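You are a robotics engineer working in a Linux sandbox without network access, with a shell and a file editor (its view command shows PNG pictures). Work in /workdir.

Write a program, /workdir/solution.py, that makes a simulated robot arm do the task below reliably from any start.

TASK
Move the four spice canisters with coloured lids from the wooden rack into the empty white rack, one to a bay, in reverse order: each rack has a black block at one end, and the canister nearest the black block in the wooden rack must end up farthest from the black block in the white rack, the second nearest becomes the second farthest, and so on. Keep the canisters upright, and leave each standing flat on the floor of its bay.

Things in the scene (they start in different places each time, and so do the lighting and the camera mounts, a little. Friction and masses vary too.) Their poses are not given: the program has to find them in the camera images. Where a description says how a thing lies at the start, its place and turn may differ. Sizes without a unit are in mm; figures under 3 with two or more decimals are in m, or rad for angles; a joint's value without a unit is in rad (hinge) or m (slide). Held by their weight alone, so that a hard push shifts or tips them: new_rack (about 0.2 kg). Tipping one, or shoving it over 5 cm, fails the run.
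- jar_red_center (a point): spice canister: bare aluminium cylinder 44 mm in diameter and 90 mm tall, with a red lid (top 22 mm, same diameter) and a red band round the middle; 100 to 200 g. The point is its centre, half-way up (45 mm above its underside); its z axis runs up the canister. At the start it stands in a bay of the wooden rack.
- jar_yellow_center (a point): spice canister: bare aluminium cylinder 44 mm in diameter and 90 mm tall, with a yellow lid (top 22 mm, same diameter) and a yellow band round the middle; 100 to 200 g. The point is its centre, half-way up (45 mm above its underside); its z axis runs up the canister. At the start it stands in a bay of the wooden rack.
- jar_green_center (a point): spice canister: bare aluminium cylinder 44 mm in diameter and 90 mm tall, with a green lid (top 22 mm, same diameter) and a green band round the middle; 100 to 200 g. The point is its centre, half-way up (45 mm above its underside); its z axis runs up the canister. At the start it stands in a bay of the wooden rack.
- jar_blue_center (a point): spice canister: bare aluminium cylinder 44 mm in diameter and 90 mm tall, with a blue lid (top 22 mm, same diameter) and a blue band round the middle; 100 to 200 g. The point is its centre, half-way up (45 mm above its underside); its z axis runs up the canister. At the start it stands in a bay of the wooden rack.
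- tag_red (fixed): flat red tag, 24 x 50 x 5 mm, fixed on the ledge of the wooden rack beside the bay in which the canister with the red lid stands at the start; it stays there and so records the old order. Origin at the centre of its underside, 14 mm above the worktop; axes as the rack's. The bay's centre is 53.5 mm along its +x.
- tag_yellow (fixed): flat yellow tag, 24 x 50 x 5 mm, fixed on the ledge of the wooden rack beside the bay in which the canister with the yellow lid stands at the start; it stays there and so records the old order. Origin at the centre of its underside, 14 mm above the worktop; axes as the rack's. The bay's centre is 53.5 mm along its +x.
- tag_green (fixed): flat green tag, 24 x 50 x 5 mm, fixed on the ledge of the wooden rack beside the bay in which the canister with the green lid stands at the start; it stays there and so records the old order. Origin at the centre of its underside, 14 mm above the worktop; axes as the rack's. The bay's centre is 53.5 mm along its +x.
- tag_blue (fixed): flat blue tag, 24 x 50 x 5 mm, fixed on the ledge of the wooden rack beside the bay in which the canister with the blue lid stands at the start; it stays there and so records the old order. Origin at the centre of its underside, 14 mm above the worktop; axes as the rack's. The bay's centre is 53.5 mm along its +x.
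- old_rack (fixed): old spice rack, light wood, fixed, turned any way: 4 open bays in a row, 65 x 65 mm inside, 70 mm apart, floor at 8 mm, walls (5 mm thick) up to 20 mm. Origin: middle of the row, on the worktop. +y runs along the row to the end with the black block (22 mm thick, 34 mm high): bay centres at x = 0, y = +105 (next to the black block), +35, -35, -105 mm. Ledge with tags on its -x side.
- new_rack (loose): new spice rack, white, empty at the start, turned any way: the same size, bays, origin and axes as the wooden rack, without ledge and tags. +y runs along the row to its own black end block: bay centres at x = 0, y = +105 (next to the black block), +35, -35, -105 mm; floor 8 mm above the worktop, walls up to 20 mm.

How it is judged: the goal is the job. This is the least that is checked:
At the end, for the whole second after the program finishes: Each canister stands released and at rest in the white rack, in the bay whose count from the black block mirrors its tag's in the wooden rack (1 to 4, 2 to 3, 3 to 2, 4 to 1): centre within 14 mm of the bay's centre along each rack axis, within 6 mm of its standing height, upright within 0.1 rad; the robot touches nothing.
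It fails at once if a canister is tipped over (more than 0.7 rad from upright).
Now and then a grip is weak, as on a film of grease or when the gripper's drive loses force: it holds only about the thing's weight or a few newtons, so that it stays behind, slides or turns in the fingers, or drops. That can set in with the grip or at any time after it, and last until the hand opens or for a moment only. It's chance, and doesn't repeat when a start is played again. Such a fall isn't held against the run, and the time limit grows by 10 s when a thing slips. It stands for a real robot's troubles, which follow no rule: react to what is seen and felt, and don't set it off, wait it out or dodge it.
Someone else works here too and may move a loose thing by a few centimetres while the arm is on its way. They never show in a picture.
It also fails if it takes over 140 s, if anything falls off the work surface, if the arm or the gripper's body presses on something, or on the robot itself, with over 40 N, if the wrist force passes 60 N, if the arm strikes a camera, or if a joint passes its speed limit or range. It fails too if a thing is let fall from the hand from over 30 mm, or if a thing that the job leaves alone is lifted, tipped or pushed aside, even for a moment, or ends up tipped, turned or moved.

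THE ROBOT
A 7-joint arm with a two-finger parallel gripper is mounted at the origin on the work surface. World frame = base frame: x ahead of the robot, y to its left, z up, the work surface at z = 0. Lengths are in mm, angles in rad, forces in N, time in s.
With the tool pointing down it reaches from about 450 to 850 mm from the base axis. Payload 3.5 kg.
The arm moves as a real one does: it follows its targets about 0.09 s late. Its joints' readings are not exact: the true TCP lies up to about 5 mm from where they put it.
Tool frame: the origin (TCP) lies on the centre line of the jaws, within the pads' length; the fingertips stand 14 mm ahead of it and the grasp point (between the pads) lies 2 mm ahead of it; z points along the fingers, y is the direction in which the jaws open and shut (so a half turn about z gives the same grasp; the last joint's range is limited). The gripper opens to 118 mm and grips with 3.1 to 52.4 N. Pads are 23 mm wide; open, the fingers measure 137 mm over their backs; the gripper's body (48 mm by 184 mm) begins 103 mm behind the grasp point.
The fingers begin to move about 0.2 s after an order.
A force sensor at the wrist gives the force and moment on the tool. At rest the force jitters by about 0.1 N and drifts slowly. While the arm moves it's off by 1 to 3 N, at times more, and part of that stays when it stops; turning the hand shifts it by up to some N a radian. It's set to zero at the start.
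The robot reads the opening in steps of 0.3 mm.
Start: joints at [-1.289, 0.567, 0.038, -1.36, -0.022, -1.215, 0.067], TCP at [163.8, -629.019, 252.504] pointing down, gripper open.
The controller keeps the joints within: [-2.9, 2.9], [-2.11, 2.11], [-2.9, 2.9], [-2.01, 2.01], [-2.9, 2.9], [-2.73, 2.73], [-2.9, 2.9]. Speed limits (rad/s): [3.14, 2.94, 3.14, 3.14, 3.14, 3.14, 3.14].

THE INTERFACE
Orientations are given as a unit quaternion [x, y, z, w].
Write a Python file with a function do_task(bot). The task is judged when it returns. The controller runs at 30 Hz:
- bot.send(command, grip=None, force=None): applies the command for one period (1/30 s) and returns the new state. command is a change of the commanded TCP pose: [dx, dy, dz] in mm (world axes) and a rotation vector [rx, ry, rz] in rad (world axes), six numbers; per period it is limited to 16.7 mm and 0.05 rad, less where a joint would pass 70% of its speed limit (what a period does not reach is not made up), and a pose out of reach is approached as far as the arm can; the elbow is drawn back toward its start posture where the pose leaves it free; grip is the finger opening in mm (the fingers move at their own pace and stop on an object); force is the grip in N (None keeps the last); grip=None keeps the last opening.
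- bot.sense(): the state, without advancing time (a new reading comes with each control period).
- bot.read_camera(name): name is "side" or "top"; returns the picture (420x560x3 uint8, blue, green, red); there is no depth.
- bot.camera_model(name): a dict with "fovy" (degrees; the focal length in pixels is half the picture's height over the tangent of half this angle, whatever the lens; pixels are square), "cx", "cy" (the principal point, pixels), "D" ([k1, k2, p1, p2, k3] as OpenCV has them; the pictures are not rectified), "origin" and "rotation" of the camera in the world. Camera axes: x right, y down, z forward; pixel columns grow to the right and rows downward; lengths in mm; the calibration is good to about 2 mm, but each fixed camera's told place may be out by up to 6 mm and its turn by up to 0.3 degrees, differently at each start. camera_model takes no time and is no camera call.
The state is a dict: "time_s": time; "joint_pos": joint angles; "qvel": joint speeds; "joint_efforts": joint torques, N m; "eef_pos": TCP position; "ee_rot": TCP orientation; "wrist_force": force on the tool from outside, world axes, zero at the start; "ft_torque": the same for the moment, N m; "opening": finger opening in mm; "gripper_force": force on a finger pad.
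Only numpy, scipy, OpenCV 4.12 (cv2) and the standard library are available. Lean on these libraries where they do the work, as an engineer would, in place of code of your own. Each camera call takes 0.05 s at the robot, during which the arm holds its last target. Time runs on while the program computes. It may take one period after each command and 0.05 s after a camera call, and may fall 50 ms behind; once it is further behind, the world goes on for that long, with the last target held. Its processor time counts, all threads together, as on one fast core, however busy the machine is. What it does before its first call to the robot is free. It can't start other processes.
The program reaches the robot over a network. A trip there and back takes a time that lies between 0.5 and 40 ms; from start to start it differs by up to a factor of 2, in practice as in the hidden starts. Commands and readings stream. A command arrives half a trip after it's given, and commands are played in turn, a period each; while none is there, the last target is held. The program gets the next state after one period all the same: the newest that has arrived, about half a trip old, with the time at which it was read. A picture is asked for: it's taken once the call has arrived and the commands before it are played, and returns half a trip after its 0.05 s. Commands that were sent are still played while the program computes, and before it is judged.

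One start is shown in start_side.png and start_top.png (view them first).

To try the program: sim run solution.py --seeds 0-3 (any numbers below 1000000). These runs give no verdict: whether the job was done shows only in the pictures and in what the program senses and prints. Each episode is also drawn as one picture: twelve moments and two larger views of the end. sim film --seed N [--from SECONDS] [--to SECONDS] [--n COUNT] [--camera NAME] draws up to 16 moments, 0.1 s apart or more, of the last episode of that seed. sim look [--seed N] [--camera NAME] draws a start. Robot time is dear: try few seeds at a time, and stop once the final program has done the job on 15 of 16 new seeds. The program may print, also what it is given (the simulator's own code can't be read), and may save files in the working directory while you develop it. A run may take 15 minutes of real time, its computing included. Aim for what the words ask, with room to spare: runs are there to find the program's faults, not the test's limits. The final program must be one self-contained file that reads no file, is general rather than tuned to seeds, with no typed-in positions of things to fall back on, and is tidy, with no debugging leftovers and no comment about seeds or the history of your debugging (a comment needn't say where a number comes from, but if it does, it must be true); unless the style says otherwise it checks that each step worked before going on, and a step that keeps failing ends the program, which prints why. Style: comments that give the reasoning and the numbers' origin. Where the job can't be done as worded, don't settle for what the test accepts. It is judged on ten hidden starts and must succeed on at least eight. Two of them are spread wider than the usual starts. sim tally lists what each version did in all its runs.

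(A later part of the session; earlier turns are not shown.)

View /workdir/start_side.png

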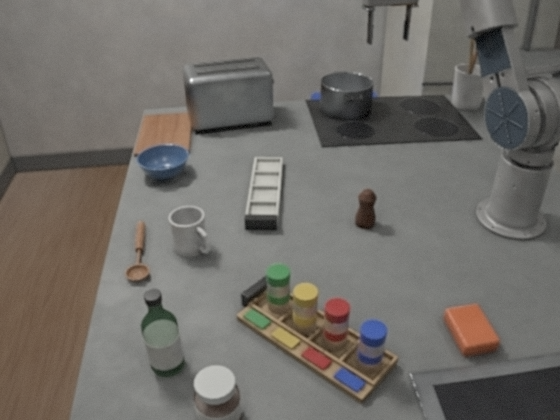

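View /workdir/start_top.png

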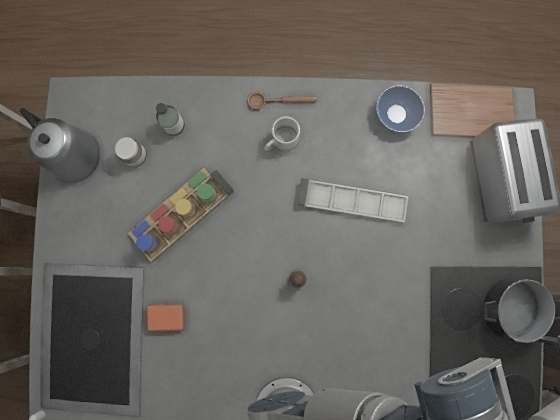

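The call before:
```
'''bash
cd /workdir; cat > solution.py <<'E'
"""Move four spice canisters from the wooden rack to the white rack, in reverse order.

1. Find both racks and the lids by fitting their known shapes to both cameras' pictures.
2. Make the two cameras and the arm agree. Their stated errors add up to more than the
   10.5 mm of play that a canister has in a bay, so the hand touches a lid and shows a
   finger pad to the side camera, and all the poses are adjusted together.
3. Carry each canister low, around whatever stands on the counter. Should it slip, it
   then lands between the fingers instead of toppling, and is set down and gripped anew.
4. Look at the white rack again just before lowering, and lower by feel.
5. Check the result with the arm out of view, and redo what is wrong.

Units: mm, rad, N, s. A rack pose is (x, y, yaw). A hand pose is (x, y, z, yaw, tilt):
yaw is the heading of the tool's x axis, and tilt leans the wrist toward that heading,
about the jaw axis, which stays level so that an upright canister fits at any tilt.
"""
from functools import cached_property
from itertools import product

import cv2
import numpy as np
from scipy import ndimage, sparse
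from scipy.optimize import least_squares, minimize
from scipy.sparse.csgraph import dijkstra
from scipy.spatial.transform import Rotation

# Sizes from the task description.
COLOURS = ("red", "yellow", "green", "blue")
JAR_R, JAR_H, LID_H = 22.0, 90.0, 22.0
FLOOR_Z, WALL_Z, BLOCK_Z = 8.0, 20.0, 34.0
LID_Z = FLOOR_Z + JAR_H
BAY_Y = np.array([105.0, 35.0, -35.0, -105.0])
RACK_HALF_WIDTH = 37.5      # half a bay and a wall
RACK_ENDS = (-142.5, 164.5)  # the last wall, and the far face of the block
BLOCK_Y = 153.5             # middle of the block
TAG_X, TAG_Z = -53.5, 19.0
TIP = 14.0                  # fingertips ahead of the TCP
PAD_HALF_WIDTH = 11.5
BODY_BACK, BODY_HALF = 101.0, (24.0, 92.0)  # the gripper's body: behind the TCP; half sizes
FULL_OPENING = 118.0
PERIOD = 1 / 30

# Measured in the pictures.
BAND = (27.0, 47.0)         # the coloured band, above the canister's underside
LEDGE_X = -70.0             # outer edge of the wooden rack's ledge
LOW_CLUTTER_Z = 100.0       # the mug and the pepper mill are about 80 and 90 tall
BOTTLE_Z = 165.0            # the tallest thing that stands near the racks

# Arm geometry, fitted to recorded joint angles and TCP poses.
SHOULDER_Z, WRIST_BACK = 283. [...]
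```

View /workdir/dev/z.png

```text
0 ['red', 'green', 'yellow', 'blue'] 6 [0.18 0.03 0.02] [np.float32(1.18), np.float32(1.15)] [502.44 -91.   136.     0.56   0.  ] [519.16 243.34 136.     0.52   0.  ]
    blue   36.0 125.0 tilt 0.45 twist [-2.15  0.08] wrist [491. 511.] T 2.8 0.03
    yellow 36.0 125.0 tilt 0.27 twist [1.11 0.07] wrist [567. 529.] T 2.4 0.03
    green  36.0 39.0 tilt 0.09 twist [1.24 0.06] wrist [510. 542.] T 2.5 0.03
    red    36.0 39.0 tilt 0.36 twist [1.38 0.05] wrist [507. 694.] T 2.1 0.03
1 ['yellow', 'red', 'blue', 'green'] 6 [0.17 0.03 0.02] [np.float32(1.18), np.float32(0.99)] [454.39 329.29 136.     0.41   0.  ] [545.08 -88.81 136.     0.61   0.  ]
    green  36.0 39.0 tilt 0.45 twist [-1.83  0.32] wrist [522. 798.] T 4.4 0.03
    blue   36.0 125.0 tilt 0.0 twist [1.43 0.35] wrist [533. 600.] T 2.8 0.03
    red    66.0 39.0 tilt 0.36 twist [1.21 0.4 ] wrist [578. 643.] T 4.0 0.03
    yellow 36.0 125.0 tilt 0.18 twist [1.69 0.46] wrist [526. 524.] T 3.0 0.03
2 ['green', 'red', 'blue', 'yellow'] 6 [0.16 0.03 0.02] [np.float32(1.04), np.float32(1.75)] [ 568.52 -128.41  136.     -0.76    0.  ] [472.33 244.95 136.     0.47   0.  ]
    yellow 36.0 125.0 tilt 0.54 twist [1.51 2.39] wrist [602. 569.] T 4.0 0.03
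    blue   36.0 125.0 tilt 0.0 twist [-1.51 -0.83] wrist [568. 635.] T 3.2 0.03
    red    36.0 125.0 tilt 0.0 twist [-1.39 -0.92] wrist [580. 590.] T 2.5 0.03
    green  36.0 125.0 tilt 0.0 twist [1.52 2.12] wrist [596. 551.] T 1.8 0.03
3 ['red', 'blue', 'yellow', 'green'] 6 [0.15 0.03 0.02] [np.float32(1.25), np.float32(1.35)] [646.94 107.17 136.     0.73   0.  ] [ 483.08 -154.79  136.      0.58    0.  ]
    red    66.0 125.0 tilt 0.09 twist [-1.02 -0.9 ] wrist [500. 537.] T 1.4 0.03
    blue   66.0 125.0 tilt 0.0 twist [-0.9 -0.8] wrist [529. 564.] T 1.5 0.03
    yellow 66.0 125.0 tilt 0.0 twist [-0.8  -0.71] wrist [573. 614.] T 1.7 0.03
    green  36.0 125.0 tilt 0.27 twist [-0.72 -0.29] wrist [681. 745.] T 1.8 0.03
4 ['blue', 'green', 'yellow', 'red'] 6 [0.16 0.03 0.02] [np.float32(1.02), np.float32(1.46)] [ 509.45 -110.72  136.      0.56    0.  ] [482.38 296.96 136.     0.43   0.  ]
    red    36.0 39.0 tilt 0.0 twist [-1.75 -0.22] wrist [616. 629.] T 3.5 0.03
    yellow 36.0 39.0 tilt 0.09 twist [-1.63 -0.25] wrist [606. 590.] T 2.8 0.03
    green  36.0 39.0 tilt 0.09 twist [-1.51 -0.28] wrist [613. 523.] T 2.2 0.03
    blue   36.0 39.0 tilt 0.27 twist [-1.41 -0.33] wrist [632. 510.] T 1.7 0.03
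5 ['green', 'blue', 'yellow', 'red'] 6 [0.16 0.03 0.02] [np.float32(1.35), np.float32(1.81)] [613.77 201.39 136.    -0.71   0.  ] [ 553.1  -375.29  136.      0.65    0.  ]
    green  36.0 39.0 tilt 0.18 twist [ 0.62 -1.76] wrist [672. 654.] T 3.1 0.03
    blue   36.0 39.0 tilt -0.09 twist [0.69 1.48] wrist [549. 652.] T 2.9 0.03
    yellow 36.0 39.0 tilt 0.18 twist [ 0.79 -1.55] wrist [560. 655.] T 2.9 0.03
    red    66.0 39.0 tilt 0.36 twist [0.87 1.7 ] wrist [555. 653.] T 3.0 0.03
6 ['red', 'yellow', 'blue', 'green'] 6 [0.16 0.03 0.02] [np.float32(0.96), np.float32(1.18)] [ 536.24 -262.02  136.     -0.79    0.  ] [502.87 225.27 136.     0.51   0.  ]
    red    36.0 125.0 tilt 0.0 twist [0.31 1.07] wrist [658. 583.] T 3.8 0.03
    yellow 36.0 39.0 tilt 0.0 twist [0.36 0.97] wrist [589. 619.] T 3.0 0.03
    blue   36.0 39.0 tilt 0.0 twist [0.41 0.89] wrist [525. 660.] T 2.5 0.03
    green  36.0 39.0 tilt 0.18 twist [ 0.46 -2.33] wrist [514. 667.] T 3.5 0.03
7 ['yellow', 'blue', 'red', 'green'] 6 [0.16 0.03 0.02] [np.float32(1.08), np.float32(0.38)] [557.67 297.03 136.     0.6    0.  ] [ 594.21 -101.22  136.     -0.73    0.  ]
    green  36.0 39.0 tilt 0.09 twist [0.03 0.08] wrist [533. 618.] T 1.7 0.02
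    red    36.0 125.0 tilt 0.0 twist [0.02 0.07] wrist [579. 658.] T 2.2 0.02
    blue   36.0 125.0 tilt 0.0 twist [0.38 0.06] wrist [641. 728.] T 2.4 0.02
    yellow 66.0 125.0 tilt 0.0 twist [0.02 0.06] wrist [717. 801.] T 2.6 0.02
8 ['red', 'yellow', 'green', 'blue'] 6 [0.16 0.03 0.02] [np.float32(1.4), np.float32(-0.29)] [ 548.87 -200.69  136.     -0.79    0.  ] [502.28 340.38 136.     0.45   0.  ]
    blue   36.0 39.0 tilt 0.0 twist [-0.33  1.07] wrist [681. 576.] T 3.1 0.03
    green  36.0 39.0 tilt 0.27 twist [-0.36  1.18] wrist [690. 583.] T 3.3 0.03
    yellow 36.0 39.0 tilt 0.54 twist [-0.41  1.31] wrist [701. 585.] T 3.7 0.03
    red    66.0 39.0 tilt 0.54 twist [-0.47  1.09] wrist [636. 603.] T 4.2 0.03
9 ['red', 'green', 'blue', 'yellow'] 6 [0.16 0.03 0.02] [np.float32(1.54), np.float32(1.11)] [582.75 218.45 136.     0.6    0.  ] [ 569.88 -185.13  136.     -0.77    0.  ]
    yellow 36.0 39.0 tilt -0.09 twist [ 0.05 -2.32] wrist [668. 573.] T 3.3 0.03
    blue   36.0 39.0 tilt 0.0 twist [0.45 0.74] wrist [638. 602.] T 2.2 0.03
    green  36.0 39.0 tilt 0.0 twist [0.5  0.66] wrist [578. 655.] T 2.7 0.03
    red    36.0 39.0 tilt 0.09 twist [0.56 0.6 ] wrist [538. 735.] T 3.5 0.03
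10 ['blue', 'yellow', 'red', 'green'] 6 [0.16 0.03 0.02] [np.float32(0.71), np.float32(1.12)] [ 556.61 -234.41  136.     -0.78    0.  ] [523.92 227.63 136.     0.52   0.  ]
    green  36.0 39.0 tilt 0.54 twist [-1.19  1.52] wrist [643. 554.] T 3.6 0.04
    red    36.0 39.0 tilt 0.09 twist [-1.08  1.05] wrist [611. 571.] T 2.9 0.04
    yellow 36.0 39.0 tilt 0.0 twist [-0.98  0.94] wrist [632. 594.] T 2.4 0.03
    blue   36.0 39.0 tilt 0.0 twist [-0.89  0.85] wrist [675. 637.] T 2.0 0.03
11 ['blue', 'red', 'green', 'yellow'] 6 [0.17 0.03 0.02] [np.float32(1.35), np.float32(0.95)] [ 545.46 -255.39  136.     -0.78    0.  ] [522.94 319.09 136.    -0.89   0.  ]
    yellow 36.0 125.0 tilt 0.0 twist [-2.1  -0.14] wrist [664. 573.] T 4.7 0.03
    green  36.0 125.0 tilt 0.09 twist [-2.   -0.16] wrist [621. 533.] T 4.0 0.03
    red    36.0 39.0 tilt 0.27 twist [ 1.25 -0.18] wrist [639. 519.] T 4.3 0.03
    blue   36.0 39.0 tilt 0.54 twist [-1.78 -0.22] wrist [571. 526.] T 3.0 0.03
12 ['red', 'yellow', 'green', 'blue'] 6 [0.16 0.03 0.02] [np.float32(0.88), np.float32(-0.55)] [514.36 269.49 136.    -0.86   0.  ] [ 537.08 -145.    136.     -0.78    0.  ]
    blue   66.0 39.0 tilt 0.0 twist [-0.25 -0.96] wrist [507. 639.] T 1.1 0.03
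    green  36.0 39.0 tilt -0.09 twist [ 0.14 -1.06] wrist [535. 583.] T 2.2 0.03
    yellow 36.0 39.0 tilt 0.27 twist [-0.19 -1.17] wrist [722. 604.] T 2.9 0.03
    red    66.0 39.0 tilt 0.18 twist [-0.17 -1.29] wrist [764. 566.] T 3.6 0.03
13 ['red', 'yellow', 'green', 'blue'] 4 [0.16 0.03 0.01] [np.float32(0.11), np.float32(0.12)] [ 519.02 -463.77  136.     -0.78    0.  ] [ 529.73 -406.72  136.     -0.77    0.  ]
    red    66.0 125.0 tilt -0.45 twist [0.49 0.43] wrist [578. 844.] T 2.1 0.03
    yellow 66.0 125.0 tilt -0.27 twist [0.54 0.49] wrist [569. 849.] T 2.1 0.03
    green  66.0 125.0 tilt -0.18 twist [0.62 0.89] wrist [537. 845.] T 2.2 0.03
    blue   66.0 125.0 tilt 0.0 twist [0.68 0.96] wrist [532. 839.] T 2.2 0.03
14 ['red', 'green', 'yellow', 'blue'] 6 [0.17 0.03 0.02] [np.float32(1.22), np.float32(1.39)] [589.62 289.66 136.     0.64   0.  ] [ 668.59 -105.27  136.      0.74    0.  ]
    blue   66.0 39.0 tilt 0.27 twist [ 0.75 -0.78] wrist [746. 651.] T 5.9 0.04
    yellow 66.0 39.0 tilt -0.54 twist [1.18 2.44] wrist [580. 769.] T 5.4 0.04
    green  66.0 39.0 tilt 0.45 twist [-2.22 -0.63] wrist [511. 808.] T 5.1 0.03
    red    66.0 39.0 tilt 0.36 twist [-1.78 -0.58] wrist [534. 846.] T 5.0 0.03
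15 ['green', 'red', 'blue', 'yellow'] 6 [0.16 0.03 0.02] [np.float32(0.57), np.float32(0.06)] [498.68 -54.77 136.     0.56   0.  ] [587.33 304.62 136.     0.63   0.  ]
    yellow 36.0 39.0 tilt 0.0 twist [1.22 0.74] wrist [552. 557.] T 3.8 0.04
    blue   36.0 39.0 tilt 0.0 twist [1.35 0.83] wrist [533. 508.] T 3.9 0.04
    red    36.0 39.0 tilt 0.18 twist [1.48 0.94] wrist [528. 500.] T 3.9 0.04
    green  66.0 39.0 tilt -0.45 twist [-1.52 -2.06] wrist [533. 509.] T 3.9 0.04
```

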